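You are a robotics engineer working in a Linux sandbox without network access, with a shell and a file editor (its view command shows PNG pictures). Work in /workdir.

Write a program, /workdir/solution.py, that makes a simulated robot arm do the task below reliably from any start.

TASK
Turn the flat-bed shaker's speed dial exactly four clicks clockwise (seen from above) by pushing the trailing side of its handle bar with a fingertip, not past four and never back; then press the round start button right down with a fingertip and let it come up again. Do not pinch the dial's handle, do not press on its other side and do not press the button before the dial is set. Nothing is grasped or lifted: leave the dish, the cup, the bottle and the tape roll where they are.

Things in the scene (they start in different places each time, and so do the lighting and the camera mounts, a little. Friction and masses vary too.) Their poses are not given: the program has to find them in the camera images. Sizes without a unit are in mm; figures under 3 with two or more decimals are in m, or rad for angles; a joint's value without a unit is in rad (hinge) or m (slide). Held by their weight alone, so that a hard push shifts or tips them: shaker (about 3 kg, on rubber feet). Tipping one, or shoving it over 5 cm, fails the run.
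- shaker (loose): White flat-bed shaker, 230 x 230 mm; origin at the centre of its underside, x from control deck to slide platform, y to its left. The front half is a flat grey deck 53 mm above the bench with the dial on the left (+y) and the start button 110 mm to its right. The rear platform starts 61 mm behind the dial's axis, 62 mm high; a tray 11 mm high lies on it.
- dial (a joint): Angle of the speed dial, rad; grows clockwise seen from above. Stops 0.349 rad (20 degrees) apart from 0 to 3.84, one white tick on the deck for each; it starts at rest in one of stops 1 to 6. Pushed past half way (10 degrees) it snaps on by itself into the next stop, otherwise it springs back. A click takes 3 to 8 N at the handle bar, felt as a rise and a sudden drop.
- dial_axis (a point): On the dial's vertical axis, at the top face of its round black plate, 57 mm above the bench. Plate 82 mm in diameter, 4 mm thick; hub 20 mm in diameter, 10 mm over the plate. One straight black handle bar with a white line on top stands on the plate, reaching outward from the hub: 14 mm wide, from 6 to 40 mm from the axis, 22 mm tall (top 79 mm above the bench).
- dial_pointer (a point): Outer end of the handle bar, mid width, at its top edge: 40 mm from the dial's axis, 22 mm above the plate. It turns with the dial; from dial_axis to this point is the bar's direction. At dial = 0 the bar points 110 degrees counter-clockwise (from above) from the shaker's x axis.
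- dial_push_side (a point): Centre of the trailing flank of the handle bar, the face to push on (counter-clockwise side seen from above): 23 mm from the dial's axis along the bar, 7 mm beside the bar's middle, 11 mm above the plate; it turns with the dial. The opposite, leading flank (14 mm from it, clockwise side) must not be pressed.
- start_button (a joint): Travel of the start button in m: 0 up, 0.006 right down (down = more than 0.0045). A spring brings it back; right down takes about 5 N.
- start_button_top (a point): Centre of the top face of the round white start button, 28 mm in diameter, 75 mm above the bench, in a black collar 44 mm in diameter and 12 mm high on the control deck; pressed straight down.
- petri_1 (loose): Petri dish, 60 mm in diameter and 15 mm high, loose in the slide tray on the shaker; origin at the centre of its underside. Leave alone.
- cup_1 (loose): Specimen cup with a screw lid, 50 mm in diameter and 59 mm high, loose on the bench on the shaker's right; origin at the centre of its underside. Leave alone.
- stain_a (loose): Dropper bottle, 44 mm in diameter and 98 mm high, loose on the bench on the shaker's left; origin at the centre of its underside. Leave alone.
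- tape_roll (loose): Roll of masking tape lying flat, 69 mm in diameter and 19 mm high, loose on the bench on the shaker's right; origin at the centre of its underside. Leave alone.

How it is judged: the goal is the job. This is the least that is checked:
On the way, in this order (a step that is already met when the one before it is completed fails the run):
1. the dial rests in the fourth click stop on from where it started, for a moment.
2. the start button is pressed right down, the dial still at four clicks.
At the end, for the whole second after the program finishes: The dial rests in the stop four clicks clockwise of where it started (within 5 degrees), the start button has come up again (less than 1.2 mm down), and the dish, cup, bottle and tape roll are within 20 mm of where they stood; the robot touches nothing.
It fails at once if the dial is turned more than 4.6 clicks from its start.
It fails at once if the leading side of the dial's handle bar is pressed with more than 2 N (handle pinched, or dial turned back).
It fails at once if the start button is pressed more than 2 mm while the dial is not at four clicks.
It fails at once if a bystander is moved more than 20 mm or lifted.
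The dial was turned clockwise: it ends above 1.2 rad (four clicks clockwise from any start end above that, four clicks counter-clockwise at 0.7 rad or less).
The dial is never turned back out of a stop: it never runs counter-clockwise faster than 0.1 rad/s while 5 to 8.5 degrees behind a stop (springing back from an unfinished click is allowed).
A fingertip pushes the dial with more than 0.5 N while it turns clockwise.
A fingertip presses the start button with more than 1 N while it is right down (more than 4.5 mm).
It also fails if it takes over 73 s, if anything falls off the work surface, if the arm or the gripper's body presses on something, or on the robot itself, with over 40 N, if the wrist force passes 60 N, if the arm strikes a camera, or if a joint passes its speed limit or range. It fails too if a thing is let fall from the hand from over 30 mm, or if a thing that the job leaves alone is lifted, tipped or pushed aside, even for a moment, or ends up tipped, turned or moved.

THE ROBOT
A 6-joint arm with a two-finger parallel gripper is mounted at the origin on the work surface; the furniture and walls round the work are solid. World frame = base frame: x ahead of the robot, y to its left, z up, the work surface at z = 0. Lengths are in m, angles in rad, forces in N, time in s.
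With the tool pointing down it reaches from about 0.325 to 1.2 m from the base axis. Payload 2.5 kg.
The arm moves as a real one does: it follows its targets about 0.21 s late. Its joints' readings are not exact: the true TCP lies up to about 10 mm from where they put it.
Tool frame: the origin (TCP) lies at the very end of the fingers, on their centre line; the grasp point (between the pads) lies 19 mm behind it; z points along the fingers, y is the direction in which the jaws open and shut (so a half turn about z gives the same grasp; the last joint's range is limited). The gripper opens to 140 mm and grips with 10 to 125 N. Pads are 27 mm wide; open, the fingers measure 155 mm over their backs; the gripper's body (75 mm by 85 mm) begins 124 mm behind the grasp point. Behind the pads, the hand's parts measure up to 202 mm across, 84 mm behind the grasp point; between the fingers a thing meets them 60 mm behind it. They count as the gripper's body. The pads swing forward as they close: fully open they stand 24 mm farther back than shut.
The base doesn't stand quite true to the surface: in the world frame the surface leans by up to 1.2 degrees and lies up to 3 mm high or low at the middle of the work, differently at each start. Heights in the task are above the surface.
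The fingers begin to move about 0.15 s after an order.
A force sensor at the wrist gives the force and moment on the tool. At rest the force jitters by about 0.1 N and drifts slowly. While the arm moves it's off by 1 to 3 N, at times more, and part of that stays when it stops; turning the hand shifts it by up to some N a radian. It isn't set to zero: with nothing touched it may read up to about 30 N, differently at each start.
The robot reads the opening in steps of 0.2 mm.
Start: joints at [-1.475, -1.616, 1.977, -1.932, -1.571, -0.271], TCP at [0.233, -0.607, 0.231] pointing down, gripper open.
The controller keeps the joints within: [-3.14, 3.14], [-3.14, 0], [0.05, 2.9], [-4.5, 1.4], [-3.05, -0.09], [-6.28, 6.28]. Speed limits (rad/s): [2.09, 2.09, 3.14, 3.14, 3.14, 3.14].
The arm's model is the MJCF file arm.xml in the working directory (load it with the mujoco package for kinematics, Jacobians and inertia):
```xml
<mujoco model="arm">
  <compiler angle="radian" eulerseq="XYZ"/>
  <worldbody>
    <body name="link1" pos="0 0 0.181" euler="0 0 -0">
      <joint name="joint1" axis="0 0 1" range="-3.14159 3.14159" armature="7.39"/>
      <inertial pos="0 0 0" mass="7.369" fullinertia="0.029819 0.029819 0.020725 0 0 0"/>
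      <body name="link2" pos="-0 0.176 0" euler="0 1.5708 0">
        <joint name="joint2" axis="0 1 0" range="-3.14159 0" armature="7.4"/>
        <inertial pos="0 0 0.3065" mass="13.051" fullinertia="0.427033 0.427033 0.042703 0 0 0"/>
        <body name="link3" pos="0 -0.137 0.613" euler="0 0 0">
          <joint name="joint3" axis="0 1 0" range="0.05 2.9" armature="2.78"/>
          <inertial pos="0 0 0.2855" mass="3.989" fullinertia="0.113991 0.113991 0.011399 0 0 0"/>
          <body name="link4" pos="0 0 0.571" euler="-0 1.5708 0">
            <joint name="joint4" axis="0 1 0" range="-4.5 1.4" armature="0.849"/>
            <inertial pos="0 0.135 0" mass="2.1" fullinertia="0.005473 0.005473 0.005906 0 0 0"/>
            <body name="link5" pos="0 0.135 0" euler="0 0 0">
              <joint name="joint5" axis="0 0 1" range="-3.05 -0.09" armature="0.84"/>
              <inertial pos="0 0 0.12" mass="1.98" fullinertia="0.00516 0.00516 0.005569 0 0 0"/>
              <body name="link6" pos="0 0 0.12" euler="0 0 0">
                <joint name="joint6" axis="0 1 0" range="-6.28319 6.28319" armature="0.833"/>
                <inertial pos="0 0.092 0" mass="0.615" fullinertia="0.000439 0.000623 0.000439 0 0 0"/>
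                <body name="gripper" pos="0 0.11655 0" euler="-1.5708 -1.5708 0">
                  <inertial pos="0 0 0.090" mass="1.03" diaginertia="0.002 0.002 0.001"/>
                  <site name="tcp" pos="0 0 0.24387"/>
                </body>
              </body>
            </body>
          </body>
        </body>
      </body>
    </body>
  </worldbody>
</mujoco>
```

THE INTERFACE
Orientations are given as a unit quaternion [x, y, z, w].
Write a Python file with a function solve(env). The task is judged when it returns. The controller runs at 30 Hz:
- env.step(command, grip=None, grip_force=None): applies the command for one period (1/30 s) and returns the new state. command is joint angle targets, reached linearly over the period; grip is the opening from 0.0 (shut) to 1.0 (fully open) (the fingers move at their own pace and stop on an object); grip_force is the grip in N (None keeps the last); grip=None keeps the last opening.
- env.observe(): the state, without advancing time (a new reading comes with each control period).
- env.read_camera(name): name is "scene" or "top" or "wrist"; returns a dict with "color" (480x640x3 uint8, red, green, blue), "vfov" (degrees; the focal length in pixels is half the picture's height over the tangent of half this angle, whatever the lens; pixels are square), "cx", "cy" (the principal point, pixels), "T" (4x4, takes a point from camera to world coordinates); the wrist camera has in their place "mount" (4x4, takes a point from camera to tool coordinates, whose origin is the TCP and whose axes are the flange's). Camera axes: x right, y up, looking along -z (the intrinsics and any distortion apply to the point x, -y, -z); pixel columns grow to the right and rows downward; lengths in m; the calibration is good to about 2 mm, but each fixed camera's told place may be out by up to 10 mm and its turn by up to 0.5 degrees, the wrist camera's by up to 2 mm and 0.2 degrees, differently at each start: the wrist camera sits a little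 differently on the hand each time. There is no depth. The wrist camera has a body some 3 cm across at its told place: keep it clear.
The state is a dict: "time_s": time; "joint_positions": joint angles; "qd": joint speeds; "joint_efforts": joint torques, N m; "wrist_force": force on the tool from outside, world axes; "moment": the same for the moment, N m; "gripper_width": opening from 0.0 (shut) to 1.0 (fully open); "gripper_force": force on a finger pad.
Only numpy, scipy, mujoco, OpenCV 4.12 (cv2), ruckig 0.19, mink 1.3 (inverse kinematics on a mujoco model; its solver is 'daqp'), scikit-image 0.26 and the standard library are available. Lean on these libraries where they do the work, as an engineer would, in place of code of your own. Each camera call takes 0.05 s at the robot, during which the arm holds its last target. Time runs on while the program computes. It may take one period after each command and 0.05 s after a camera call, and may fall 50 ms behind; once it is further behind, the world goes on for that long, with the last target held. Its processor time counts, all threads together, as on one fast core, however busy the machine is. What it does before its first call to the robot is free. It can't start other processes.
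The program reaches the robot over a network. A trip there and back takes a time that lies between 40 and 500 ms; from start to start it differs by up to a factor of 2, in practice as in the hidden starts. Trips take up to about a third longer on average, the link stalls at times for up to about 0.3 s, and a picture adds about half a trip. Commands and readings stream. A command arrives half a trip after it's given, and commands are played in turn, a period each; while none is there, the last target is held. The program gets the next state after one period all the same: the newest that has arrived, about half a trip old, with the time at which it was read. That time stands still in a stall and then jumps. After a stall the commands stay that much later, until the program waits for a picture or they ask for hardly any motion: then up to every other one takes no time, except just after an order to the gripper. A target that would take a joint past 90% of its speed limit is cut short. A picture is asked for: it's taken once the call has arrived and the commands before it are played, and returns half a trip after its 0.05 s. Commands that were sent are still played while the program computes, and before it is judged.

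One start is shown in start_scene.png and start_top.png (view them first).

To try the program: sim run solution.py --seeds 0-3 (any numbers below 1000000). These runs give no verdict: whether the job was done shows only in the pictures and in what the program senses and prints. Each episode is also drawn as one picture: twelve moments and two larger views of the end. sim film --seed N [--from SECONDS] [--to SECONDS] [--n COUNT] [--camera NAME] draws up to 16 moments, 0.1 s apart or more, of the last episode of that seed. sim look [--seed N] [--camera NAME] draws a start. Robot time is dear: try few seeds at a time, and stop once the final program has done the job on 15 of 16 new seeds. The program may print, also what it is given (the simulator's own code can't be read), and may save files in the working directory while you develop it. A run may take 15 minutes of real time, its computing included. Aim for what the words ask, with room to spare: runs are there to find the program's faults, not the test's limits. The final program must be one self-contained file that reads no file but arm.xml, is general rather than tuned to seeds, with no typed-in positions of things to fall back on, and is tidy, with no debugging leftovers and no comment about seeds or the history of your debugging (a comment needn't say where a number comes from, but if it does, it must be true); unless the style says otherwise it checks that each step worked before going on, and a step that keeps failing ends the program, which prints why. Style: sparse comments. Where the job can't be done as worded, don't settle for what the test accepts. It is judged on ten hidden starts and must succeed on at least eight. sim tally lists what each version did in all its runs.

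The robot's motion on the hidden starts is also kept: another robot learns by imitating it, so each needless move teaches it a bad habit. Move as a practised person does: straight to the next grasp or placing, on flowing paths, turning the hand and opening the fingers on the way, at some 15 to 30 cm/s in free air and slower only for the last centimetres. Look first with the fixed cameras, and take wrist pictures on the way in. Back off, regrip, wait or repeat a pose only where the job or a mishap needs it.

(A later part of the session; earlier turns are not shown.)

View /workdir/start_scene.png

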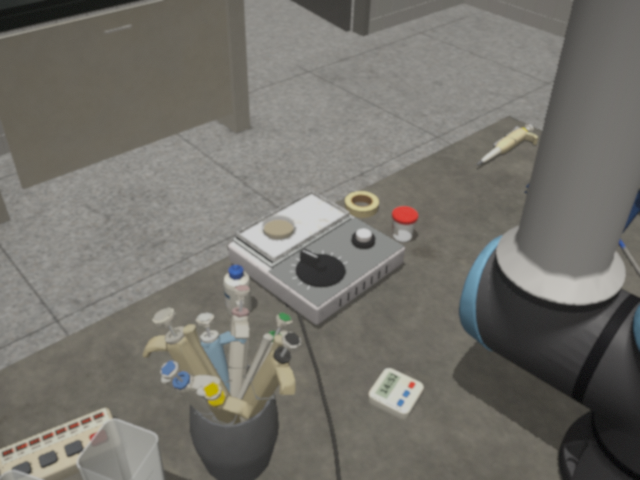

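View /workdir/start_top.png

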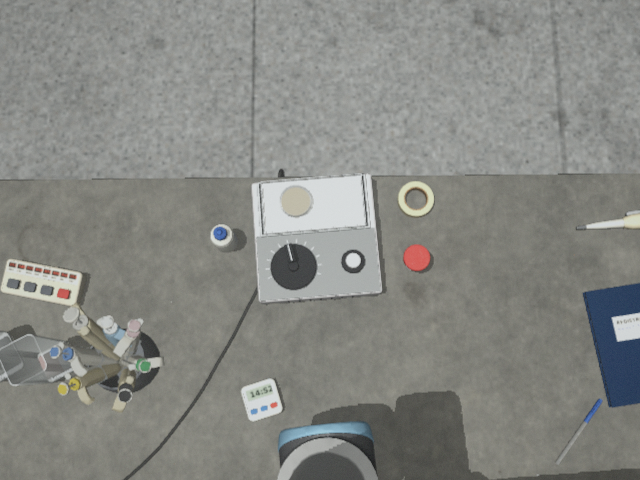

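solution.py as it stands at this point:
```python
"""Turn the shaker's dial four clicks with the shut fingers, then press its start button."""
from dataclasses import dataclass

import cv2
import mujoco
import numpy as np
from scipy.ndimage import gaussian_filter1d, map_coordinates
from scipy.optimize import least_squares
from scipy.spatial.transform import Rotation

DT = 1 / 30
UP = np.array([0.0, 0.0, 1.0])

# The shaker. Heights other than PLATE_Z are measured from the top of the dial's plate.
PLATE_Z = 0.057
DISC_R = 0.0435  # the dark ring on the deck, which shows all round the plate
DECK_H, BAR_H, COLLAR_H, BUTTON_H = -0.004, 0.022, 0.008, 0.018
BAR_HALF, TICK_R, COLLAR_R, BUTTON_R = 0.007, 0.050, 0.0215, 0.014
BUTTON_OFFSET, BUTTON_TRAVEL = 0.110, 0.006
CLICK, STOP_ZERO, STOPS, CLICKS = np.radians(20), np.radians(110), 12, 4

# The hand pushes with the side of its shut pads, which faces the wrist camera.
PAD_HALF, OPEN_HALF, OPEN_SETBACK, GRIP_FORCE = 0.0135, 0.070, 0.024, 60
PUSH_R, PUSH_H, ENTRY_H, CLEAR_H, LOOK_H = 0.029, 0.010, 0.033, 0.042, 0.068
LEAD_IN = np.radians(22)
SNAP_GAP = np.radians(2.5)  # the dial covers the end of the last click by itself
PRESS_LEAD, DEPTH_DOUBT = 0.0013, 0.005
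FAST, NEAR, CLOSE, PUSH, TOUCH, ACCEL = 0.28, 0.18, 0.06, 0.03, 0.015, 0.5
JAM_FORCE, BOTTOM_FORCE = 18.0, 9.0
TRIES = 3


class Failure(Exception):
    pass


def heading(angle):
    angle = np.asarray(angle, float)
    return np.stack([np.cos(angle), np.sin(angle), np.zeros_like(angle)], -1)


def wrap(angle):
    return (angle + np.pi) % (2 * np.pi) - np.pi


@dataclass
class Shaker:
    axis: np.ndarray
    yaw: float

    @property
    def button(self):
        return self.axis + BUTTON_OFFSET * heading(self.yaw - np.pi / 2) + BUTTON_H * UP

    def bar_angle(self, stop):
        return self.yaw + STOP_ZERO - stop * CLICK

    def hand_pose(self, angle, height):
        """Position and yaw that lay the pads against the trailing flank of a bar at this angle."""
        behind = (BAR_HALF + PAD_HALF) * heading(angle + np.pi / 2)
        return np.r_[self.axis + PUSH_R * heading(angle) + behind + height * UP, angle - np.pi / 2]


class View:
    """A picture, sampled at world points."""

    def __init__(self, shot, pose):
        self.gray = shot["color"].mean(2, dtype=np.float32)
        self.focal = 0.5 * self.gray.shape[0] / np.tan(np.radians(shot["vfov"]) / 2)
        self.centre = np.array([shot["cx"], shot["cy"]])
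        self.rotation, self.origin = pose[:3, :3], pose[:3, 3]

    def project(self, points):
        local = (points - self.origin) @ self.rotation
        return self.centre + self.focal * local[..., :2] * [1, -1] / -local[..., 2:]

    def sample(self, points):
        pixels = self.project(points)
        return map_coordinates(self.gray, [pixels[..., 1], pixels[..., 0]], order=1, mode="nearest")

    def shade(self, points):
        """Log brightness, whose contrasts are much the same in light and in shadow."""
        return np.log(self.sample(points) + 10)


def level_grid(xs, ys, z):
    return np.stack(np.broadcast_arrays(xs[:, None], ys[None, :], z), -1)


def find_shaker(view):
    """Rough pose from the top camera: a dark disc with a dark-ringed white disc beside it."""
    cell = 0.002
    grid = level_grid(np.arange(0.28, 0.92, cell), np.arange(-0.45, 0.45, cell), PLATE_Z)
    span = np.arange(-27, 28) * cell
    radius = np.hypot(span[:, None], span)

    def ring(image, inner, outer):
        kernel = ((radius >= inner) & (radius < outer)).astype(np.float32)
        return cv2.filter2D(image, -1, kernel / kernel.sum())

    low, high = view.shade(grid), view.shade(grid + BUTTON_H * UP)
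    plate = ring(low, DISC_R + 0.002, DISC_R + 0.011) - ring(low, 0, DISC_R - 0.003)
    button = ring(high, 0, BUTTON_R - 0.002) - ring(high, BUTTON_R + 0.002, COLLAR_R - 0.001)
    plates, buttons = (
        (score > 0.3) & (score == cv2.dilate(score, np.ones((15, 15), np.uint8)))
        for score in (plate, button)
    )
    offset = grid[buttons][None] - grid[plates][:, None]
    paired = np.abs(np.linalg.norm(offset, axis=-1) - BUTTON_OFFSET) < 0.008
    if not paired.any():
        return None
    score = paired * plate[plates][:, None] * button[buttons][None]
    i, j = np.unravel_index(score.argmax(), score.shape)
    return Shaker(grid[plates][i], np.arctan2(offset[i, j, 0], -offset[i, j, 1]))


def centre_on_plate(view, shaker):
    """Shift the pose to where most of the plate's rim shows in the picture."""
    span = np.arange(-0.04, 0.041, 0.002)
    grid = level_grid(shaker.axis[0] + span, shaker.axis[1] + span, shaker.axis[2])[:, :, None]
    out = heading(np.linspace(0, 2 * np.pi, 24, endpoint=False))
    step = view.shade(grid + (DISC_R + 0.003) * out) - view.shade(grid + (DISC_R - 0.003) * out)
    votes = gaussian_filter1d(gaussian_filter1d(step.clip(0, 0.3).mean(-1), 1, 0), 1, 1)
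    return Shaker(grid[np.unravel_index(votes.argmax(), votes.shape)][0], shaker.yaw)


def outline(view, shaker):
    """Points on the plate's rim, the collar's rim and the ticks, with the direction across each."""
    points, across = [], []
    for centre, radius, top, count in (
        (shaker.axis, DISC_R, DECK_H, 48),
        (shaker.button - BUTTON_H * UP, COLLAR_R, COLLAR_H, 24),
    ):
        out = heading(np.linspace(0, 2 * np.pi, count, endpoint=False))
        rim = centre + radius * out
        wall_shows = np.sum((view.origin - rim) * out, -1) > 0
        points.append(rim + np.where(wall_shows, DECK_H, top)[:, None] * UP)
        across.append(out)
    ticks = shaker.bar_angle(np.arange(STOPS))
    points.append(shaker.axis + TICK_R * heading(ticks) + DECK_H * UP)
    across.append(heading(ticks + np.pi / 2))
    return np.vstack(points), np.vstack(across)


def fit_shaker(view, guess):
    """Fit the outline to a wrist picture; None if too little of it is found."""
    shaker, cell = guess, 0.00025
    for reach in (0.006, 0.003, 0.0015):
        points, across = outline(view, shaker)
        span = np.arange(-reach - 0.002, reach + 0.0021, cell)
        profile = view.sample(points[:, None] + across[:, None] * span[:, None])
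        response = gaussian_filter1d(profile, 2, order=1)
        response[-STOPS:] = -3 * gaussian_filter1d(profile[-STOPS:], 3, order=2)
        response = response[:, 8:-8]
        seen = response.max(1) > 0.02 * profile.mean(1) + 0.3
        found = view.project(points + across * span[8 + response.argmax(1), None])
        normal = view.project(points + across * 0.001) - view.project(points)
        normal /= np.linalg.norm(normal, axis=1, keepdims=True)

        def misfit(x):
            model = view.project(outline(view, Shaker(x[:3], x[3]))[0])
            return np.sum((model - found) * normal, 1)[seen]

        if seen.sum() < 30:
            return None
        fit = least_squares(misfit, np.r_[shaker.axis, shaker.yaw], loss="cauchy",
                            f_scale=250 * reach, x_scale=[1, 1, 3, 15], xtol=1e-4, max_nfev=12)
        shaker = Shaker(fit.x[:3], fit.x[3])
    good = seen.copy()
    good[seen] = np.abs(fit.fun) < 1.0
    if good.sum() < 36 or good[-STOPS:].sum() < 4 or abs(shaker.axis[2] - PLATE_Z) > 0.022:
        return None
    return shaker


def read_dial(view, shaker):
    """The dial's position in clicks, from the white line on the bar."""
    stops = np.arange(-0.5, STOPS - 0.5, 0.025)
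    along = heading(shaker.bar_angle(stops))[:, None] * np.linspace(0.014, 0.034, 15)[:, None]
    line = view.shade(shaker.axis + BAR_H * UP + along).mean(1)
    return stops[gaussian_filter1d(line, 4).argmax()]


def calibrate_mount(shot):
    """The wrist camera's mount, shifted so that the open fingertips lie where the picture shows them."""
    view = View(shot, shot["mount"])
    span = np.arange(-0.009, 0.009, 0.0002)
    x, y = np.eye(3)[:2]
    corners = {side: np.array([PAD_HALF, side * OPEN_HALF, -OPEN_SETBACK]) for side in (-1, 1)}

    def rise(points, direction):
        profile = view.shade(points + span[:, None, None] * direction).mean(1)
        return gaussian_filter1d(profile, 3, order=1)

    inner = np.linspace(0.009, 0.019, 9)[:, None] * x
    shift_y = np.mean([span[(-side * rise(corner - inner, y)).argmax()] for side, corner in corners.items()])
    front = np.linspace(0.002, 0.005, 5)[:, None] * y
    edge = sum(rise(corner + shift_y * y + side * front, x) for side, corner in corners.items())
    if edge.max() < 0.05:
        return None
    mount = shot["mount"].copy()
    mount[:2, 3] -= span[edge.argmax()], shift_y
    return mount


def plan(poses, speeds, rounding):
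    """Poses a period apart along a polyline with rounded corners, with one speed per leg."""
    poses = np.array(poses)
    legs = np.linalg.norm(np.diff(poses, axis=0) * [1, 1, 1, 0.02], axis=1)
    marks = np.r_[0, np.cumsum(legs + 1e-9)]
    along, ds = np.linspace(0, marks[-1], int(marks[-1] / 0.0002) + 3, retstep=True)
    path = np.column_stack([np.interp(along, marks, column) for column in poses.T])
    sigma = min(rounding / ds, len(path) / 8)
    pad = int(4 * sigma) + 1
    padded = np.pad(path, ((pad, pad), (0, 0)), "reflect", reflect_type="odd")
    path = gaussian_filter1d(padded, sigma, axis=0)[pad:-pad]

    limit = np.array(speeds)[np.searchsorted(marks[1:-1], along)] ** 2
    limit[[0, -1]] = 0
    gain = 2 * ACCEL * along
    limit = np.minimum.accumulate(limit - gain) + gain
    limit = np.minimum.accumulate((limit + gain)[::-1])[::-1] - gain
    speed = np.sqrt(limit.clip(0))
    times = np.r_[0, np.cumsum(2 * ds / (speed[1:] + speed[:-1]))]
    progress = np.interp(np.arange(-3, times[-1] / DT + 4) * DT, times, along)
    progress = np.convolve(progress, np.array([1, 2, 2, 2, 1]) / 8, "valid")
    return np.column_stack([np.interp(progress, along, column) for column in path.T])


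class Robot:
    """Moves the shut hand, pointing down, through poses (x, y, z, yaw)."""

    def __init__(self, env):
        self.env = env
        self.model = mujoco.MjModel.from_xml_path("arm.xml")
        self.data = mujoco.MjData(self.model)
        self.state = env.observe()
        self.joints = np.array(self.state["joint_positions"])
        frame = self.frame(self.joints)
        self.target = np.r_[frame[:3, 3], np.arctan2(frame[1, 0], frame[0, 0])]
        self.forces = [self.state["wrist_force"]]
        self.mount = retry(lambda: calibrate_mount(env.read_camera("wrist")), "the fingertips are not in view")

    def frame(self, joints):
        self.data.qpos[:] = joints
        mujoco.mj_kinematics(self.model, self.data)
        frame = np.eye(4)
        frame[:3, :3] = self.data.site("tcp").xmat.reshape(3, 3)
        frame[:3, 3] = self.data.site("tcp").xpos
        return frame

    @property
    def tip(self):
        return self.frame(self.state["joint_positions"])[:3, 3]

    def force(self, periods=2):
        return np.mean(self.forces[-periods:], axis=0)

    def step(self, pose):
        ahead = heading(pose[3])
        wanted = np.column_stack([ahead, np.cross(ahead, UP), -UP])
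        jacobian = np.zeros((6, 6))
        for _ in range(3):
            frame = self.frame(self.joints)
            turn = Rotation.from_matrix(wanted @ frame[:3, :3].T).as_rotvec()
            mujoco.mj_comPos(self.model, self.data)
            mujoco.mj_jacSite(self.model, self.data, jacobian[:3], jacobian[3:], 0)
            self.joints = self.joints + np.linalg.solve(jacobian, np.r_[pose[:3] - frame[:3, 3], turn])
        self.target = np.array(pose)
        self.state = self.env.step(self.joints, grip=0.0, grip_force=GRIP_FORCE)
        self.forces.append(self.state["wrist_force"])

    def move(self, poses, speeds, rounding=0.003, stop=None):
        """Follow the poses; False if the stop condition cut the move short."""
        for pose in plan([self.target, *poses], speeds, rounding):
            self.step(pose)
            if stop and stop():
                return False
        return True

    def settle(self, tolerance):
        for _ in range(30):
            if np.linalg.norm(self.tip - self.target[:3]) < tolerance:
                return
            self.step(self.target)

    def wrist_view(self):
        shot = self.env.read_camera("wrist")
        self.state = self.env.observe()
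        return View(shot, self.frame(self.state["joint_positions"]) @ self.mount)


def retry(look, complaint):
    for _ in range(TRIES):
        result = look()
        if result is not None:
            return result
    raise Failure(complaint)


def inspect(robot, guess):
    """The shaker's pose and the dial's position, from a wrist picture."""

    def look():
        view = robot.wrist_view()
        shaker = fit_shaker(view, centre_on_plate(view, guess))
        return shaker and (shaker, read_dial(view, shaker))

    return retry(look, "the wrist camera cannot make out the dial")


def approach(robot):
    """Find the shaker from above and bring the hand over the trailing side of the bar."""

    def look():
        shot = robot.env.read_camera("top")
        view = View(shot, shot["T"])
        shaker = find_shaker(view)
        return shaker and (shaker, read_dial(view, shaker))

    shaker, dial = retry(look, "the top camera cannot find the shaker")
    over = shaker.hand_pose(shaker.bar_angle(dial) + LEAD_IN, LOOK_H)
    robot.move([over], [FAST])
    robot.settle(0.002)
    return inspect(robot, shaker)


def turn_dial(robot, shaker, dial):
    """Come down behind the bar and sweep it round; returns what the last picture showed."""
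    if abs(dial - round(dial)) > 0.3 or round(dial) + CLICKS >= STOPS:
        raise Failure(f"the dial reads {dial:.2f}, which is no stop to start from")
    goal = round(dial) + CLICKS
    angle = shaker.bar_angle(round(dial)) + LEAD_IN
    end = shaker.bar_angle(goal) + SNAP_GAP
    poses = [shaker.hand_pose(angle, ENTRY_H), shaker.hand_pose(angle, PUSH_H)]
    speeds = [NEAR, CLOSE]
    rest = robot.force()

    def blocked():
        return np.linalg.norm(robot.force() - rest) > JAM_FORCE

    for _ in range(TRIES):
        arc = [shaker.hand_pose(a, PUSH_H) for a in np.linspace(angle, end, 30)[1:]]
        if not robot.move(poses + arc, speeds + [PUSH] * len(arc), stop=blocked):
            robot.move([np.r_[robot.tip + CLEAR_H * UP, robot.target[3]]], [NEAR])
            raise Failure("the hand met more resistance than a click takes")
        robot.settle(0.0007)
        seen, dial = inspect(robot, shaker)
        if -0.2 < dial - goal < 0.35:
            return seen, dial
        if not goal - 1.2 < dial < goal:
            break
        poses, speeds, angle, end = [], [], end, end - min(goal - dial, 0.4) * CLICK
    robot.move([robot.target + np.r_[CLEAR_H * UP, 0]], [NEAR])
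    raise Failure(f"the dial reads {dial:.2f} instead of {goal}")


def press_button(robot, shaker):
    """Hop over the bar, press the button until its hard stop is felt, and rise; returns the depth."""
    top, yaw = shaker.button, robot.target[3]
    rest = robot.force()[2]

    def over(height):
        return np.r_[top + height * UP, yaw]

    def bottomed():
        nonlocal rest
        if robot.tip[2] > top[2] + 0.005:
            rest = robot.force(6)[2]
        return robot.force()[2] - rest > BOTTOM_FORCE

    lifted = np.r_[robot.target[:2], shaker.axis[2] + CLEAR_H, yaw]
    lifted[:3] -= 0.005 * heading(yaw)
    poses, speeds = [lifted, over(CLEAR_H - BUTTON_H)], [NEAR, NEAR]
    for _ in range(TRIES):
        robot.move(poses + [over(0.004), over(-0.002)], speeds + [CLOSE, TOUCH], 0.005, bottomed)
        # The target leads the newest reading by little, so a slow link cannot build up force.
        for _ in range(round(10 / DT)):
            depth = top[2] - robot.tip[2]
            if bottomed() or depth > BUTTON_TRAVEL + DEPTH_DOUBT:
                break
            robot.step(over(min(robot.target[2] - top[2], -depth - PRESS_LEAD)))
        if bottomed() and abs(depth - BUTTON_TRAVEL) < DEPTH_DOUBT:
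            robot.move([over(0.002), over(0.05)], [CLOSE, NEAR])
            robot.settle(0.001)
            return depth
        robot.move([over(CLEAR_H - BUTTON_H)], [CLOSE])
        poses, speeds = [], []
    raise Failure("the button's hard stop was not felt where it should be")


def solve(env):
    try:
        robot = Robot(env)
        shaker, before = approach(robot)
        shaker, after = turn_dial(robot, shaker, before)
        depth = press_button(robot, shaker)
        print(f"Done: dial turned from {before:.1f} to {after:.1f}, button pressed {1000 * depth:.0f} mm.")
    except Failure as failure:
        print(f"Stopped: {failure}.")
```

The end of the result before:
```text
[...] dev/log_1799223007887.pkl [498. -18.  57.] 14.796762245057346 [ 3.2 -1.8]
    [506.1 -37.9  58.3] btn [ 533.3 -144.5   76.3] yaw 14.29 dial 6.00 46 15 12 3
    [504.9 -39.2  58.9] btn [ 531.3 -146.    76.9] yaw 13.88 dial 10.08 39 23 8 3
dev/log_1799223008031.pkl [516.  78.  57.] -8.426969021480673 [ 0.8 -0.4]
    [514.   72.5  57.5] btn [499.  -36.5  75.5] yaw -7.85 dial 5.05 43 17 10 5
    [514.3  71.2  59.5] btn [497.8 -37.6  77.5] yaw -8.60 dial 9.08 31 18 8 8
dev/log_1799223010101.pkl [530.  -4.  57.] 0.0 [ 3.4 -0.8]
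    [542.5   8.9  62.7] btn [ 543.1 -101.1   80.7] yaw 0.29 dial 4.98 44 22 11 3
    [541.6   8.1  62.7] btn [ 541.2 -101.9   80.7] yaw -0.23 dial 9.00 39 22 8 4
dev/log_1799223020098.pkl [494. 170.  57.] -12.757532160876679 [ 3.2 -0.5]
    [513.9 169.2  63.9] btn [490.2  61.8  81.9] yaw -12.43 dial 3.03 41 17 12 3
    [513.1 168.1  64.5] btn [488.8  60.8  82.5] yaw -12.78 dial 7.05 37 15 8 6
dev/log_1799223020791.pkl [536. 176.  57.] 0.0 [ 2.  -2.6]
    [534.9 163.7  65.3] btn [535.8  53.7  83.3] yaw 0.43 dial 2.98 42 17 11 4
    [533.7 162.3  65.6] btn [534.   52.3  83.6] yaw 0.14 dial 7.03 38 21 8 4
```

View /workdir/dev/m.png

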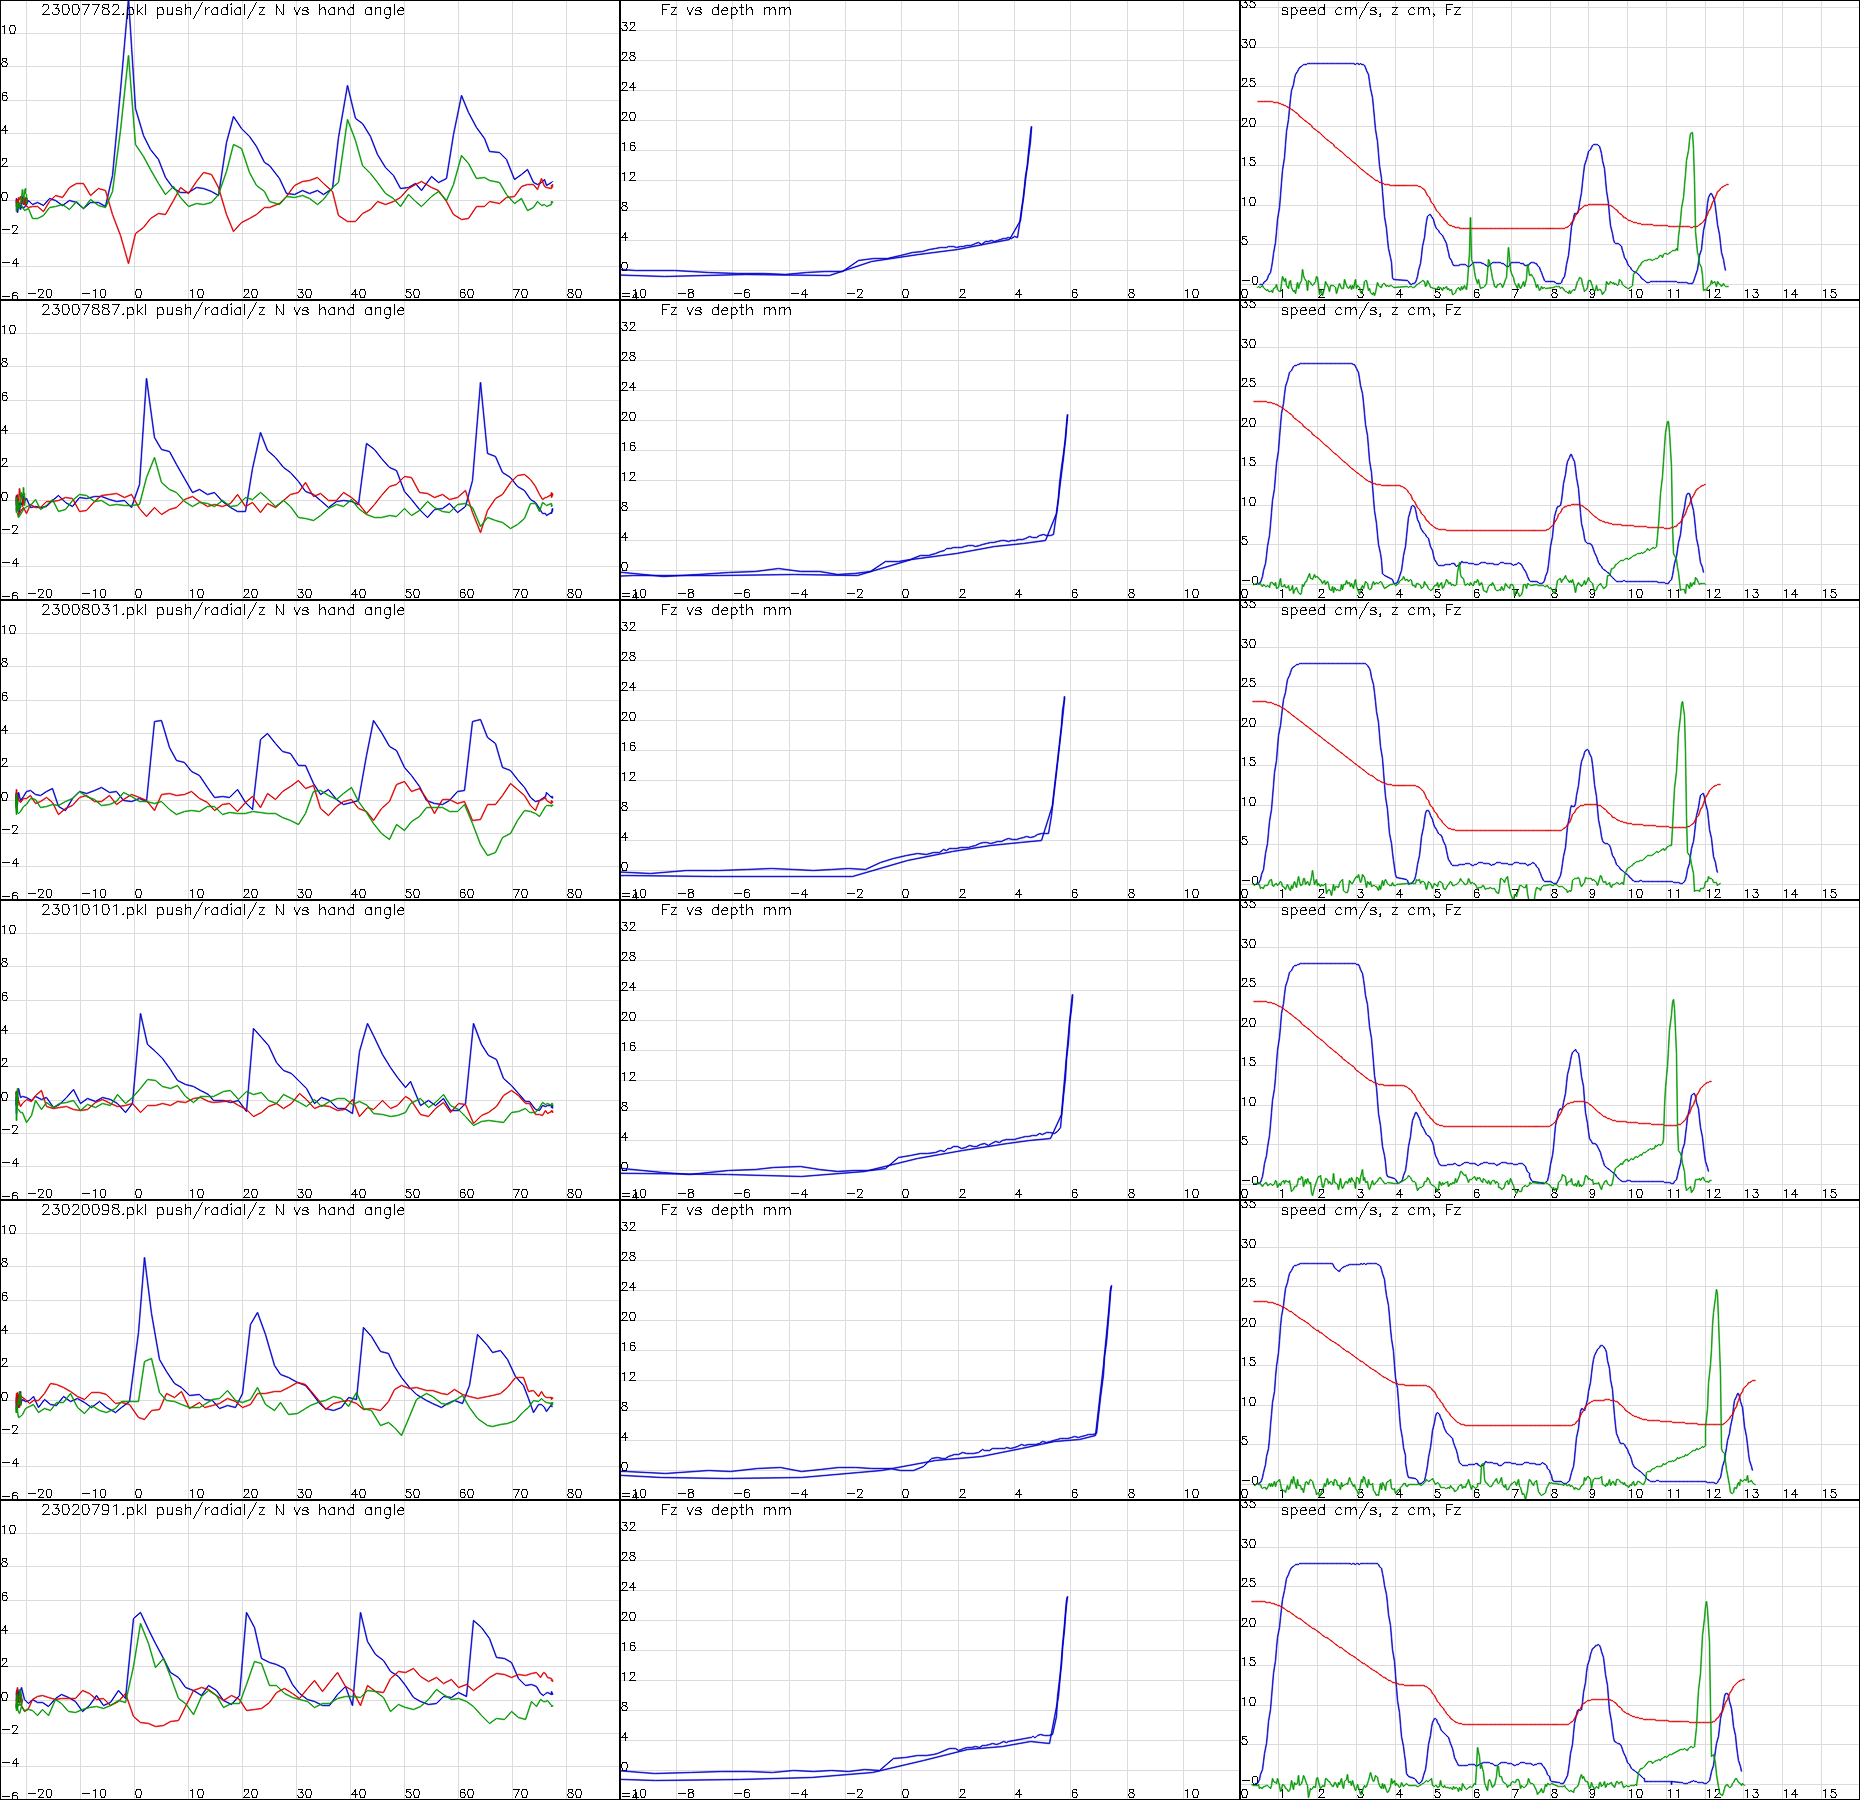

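```bash
cd /workdir; python - <<'E'
s=open('solution.py').read()
s=s.replace("np.linalg.norm(robot.force() - rest) > JAM_FORCE","np.linalg.norm(robot.force(5) - rest) > JAM_FORCE")
s=s.replace("        depth = press_button(robot, shaker)\n","        press_button(robot, shaker)\n")
s=s.replace("button pressed {1000 * depth:.0f} mm.","button pressed to its stop.")
s=s.replace("            return depth\n","            return\n").replace("and rise; returns the depth.","and rise clear.")
s=s.replace('''        self.mount = retry(lambda: calibrate_mount(env.read_camera("wrist")), "the fingertips are not in view")''','''        self.mount = retry(lambda: calibrate_mount(env.read_camera("wrist")),
                           "the wrist camera cannot make out the fingertips")''')
s=s.replace('''"""The wrist camera's mount, shifted so that the open fingertips lie where the picture shows them."""''','''"""The wrist camera's mount, shifted to agree with where it sees the open fingertips."""''')
open('solution.py','w').write(s)
E
sim run solution.py --seeds 200-207
```

```text
seed 200: ran (13.23 s)
  peaks (forces smoothed over 0.04 s; joint_speed as a share of its limit): {'wrist_N': 21.09, 'joint_speed': 0.28}
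  printed:
    Done: dial turned from 5.0 to 9.1, button pressed to its stop.
seed 201: ran (14.07 s)
  peaks (forces smoothed over 0.04 s; joint_speed as a share of its limit): {'wrist_N': 22.27, 'joint_speed': 0.29}
  printed:
    Done: dial turned from 3.0 to 7.1, button pressed to its stop.
seed 202: ran (13.25 s)
  peaks (forces smoothed over 0.04 s; joint_speed as a share of its limit): {'wrist_N': 23.89, 'joint_speed': 0.31}
  printed:
    Done: dial turned from 2.0 to 6.0, button pressed to its stop.
seed 203: ran (13.1 s)
  peaks (forces smoothed over 0.04 s; joint_speed as a share of its limit): {'wrist_N': 22.3, 'joint_speed': 0.3}
  printed:
    Done: dial turned from 1.9 to 6.0, button pressed to its stop.
seed 204: ran (13.67 s)
  peaks (forces smoothed over 0.04 s; joint_speed as a share of its limit): {'wrist_N': 23.86, 'joint_speed': 0.32}
  printed:
    Done: dial turned from 1.0 to 5.0, button pressed to its stop.
seed 205: ran (14.53 s)
  peaks (forces smoothed over 0.04 s; joint_speed as a share of its limit): {'wrist_N': 22.98, 'joint_speed': 0.31}
  printed:
    Done: dial turned from 6.0 to 10.1, button pressed to its stop.
seed 206: ran (13.4 s)
  peaks (forces smoothed over 0.04 s; joint_speed as a share of its limit): {'wrist_N': 21.83, 'joint_speed': 0.28}
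  printed:
    Done: dial turned from 6.0 to 10.1, button pressed to its stop.
seed 207: ran (13.71 s)
  peaks (forces smoothed over 0.04 s; joint_speed as a share of its limit): {'wrist_N': 26.01, 'joint_speed': 0.31}
  printed:
    Done: dial turned from 5.0 to 9.0, button pressed to its stop.
seed 200 drawn, picture: /workdir/pics/film_24_200.png
seed 201 drawn, picture: /workdir/pics/film_24_201.png
seed 202 drawn, picture: /workdir/pics/film_24_202.png
seed 203 drawn, picture: /workdir/pics/film_24_203.png
seed 204 drawn, picture: /workdir/pics/film_24_204.png
seed 205 drawn, picture: /workdir/pics/film_24_205.png
seed 206 drawn, picture: /workdir/pics/film_24_206.png
seed 207 drawn, picture: /workdir/pics/film_24_207.png
8 run
```

```bash
cd /workdir; sim run solution.py --seeds 208-215 | grep -v drawn; python -c "
import cv2,numpy as np,glob
ims=[]
for s in range(200,216):
    im=cv2.imread(glob.glob(f'pics/film_*_{s}.png')[0]); a=cv2.resize(im[675:,:600],(480,360)); cv2.putText(a,str(s),(400,25),0,.8,(0,255,255),2); ims.append(a)
cv2.imwrite('dev/m.png',np.vstack([np.hstack(ims[i:i+4]) for i in range(0,16,4)]))"; sim film --seed 205 --from 4.4 --to 13.4 --n 16 --camera wrist; sim tally
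```

View /workdir/dev/m.png

```text
seed 208: ran (14.88 s)
  peaks (forces smoothed over 0.04 s; joint_speed as a share of its limit): {'wrist_N': 24.8, 'joint_speed': 0.29}
  printed:
    Done: dial turned from 6.1 to 10.0, button pressed to its stop.
seed 209: ran (13.79 s)
  peaks (forces smoothed over 0.04 s; joint_speed as a share of its limit): {'wrist_N': 25.52, 'joint_speed': 0.32}
  printed:
    Done: dial turned from 1.0 to 5.0, button pressed to its stop.
seed 210: ran (13.51 s)
  peaks (forces smoothed over 0.04 s; joint_speed as a share of its limit): {'wrist_N': 21.91, 'joint_speed': 0.32}
  printed:
    Done: dial turned from 0.9 to 4.9, button pressed to its stop.
seed 211: ran (14.22 s)
  peaks (forces smoothed over 0.04 s; joint_speed as a share of its limit): {'wrist_N': 26.29, 'joint_speed': 0.28}
  printed:
    Done: dial turned from 6.1 to 10.0, button pressed to its stop.
seed 212: ran (13.02 s)
  peaks (forces smoothed over 0.04 s; joint_speed as a share of its limit): {'wrist_N': 20.62, 'joint_speed': 0.3}
  printed:
    Done: dial turned from 0.9 to 4.9, button pressed to its stop.
seed 213: ran (14.32 s)
  peaks (forces smoothed over 0.04 s; joint_speed as a share of its limit): {'wrist_N': 22.12, 'joint_speed': 0.32}
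  printed:
    Done: dial turned from 4.0 to 8.1, button pressed to its stop.
seed 214: ran (14.02 s)
  peaks (forces smoothed over 0.04 s; joint_speed as a share of its limit): {'wrist_N': 23.54, 'joint_speed': 0.29}
  printed:
    Done: dial turned from 2.0 to 6.1, button pressed to its stop.
seed 215: ran (13.57 s)
  peaks (forces smoothed over 0.04 s; joint_speed as a share of its limit): {'wrist_N': 25.73, 'joint_speed': 0.32}
  printed:
    Done: dial turned from 1.0 to 5.0, button pressed to its stop.
8 run
picture: /workdir/pics/part_0_205.png
version 1, dev/cap.py: 2 runs, on seeds 0-1; peak wrist force 0 N, highest fall 0 mm, largest shift of a thing to be left alone 0 mm
version 2, dev/hover.py: 2 runs, on seeds 1-2; peak wrist force 0 N, highest fall 0 mm, largest shift of a thing to be left alone 0 mm
version 3, dev/run.py: 2 runs, on seeds 1-2; peak wrist force 27 N, highest fall 0 mm, largest shift of a thing to be left alone 0 mm
version 4, dev/run.py: 4 runs, on seeds 3-6; peak wrist force 22 N, highest fall 0 mm, largest shift of a thing to be left alone 0 mm
version 5, dev/run.py: 6 runs, on seeds 100-105; peak wrist force 27 N, highest fall 0 mm, largest shift of a thing to be left alone 0 mm
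version 6, solution.py as it stands: 16 runs, on seeds 200-215; peak wrist force 26 N, highest fall 0 mm, largest shift of a thing to be left alone 0 mm
```

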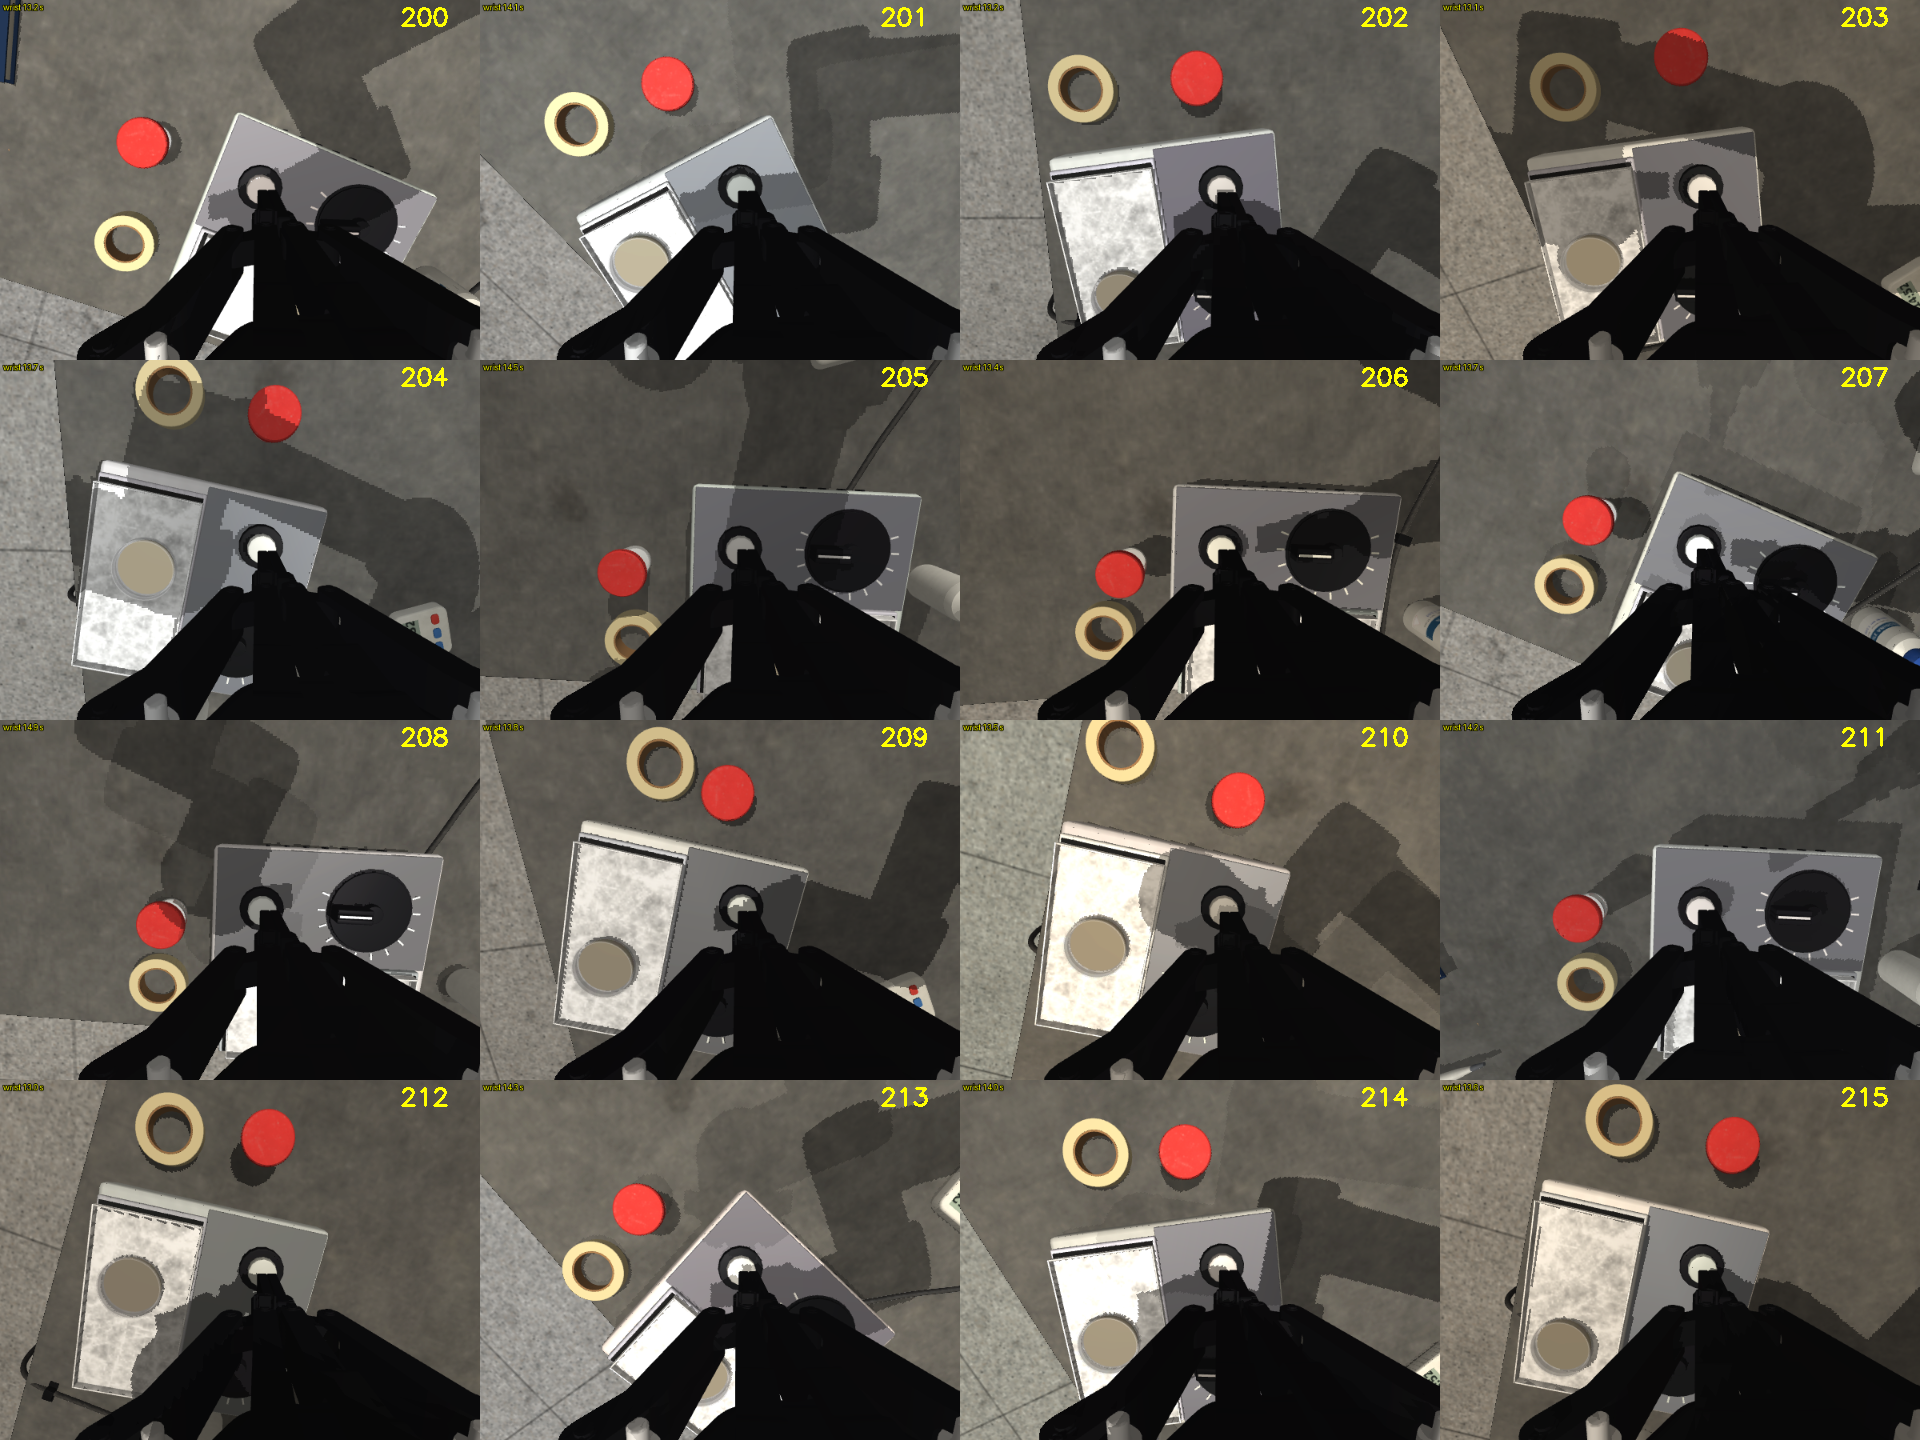

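View /workdir/pics/part_0_205.png

```bash
cd /workdir; grep -n "#\|print(\|open(" solution.py; wc -l solution.py; rm -rf __pycache__
```

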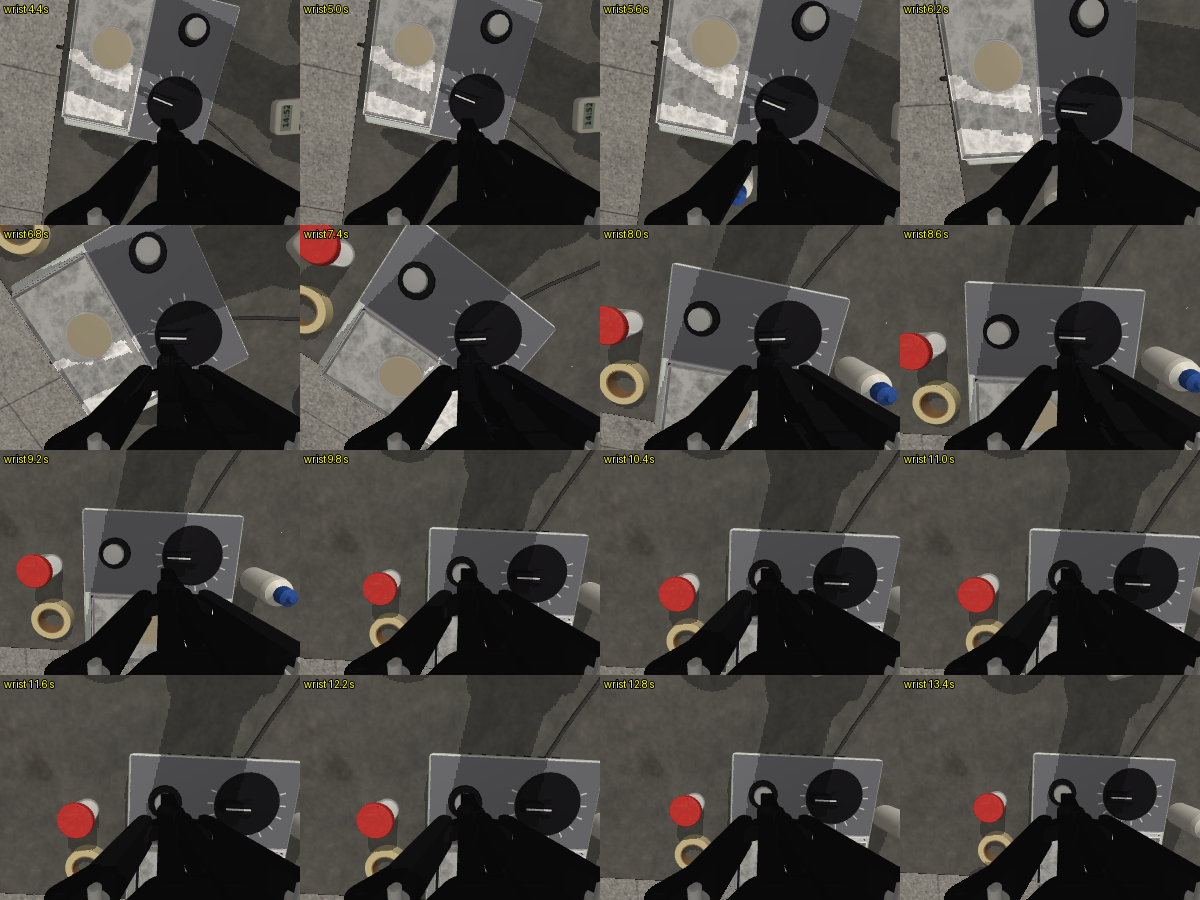

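```text
14:# The shaker. Heights other than PLATE_Z are measured from the top of the dial's plate.
16:DISC_R = 0.0435  # the dark ring on the deck, which shows all round the plate
22:# The hand pushes with the side of its shut pads, which faces the wrist camera.
26:SNAP_GAP = np.radians(2.5)  # the dial covers the end of the last click by itself
378:        # The target leads the newest reading by little, so a slow link cannot build up force.
399:        print(f"Done: dial turned from {before:.1f} to {after:.1f}, button pressed to its stop.")
401:        print(f"Stopped: {failure}.")
401 solution.py
```

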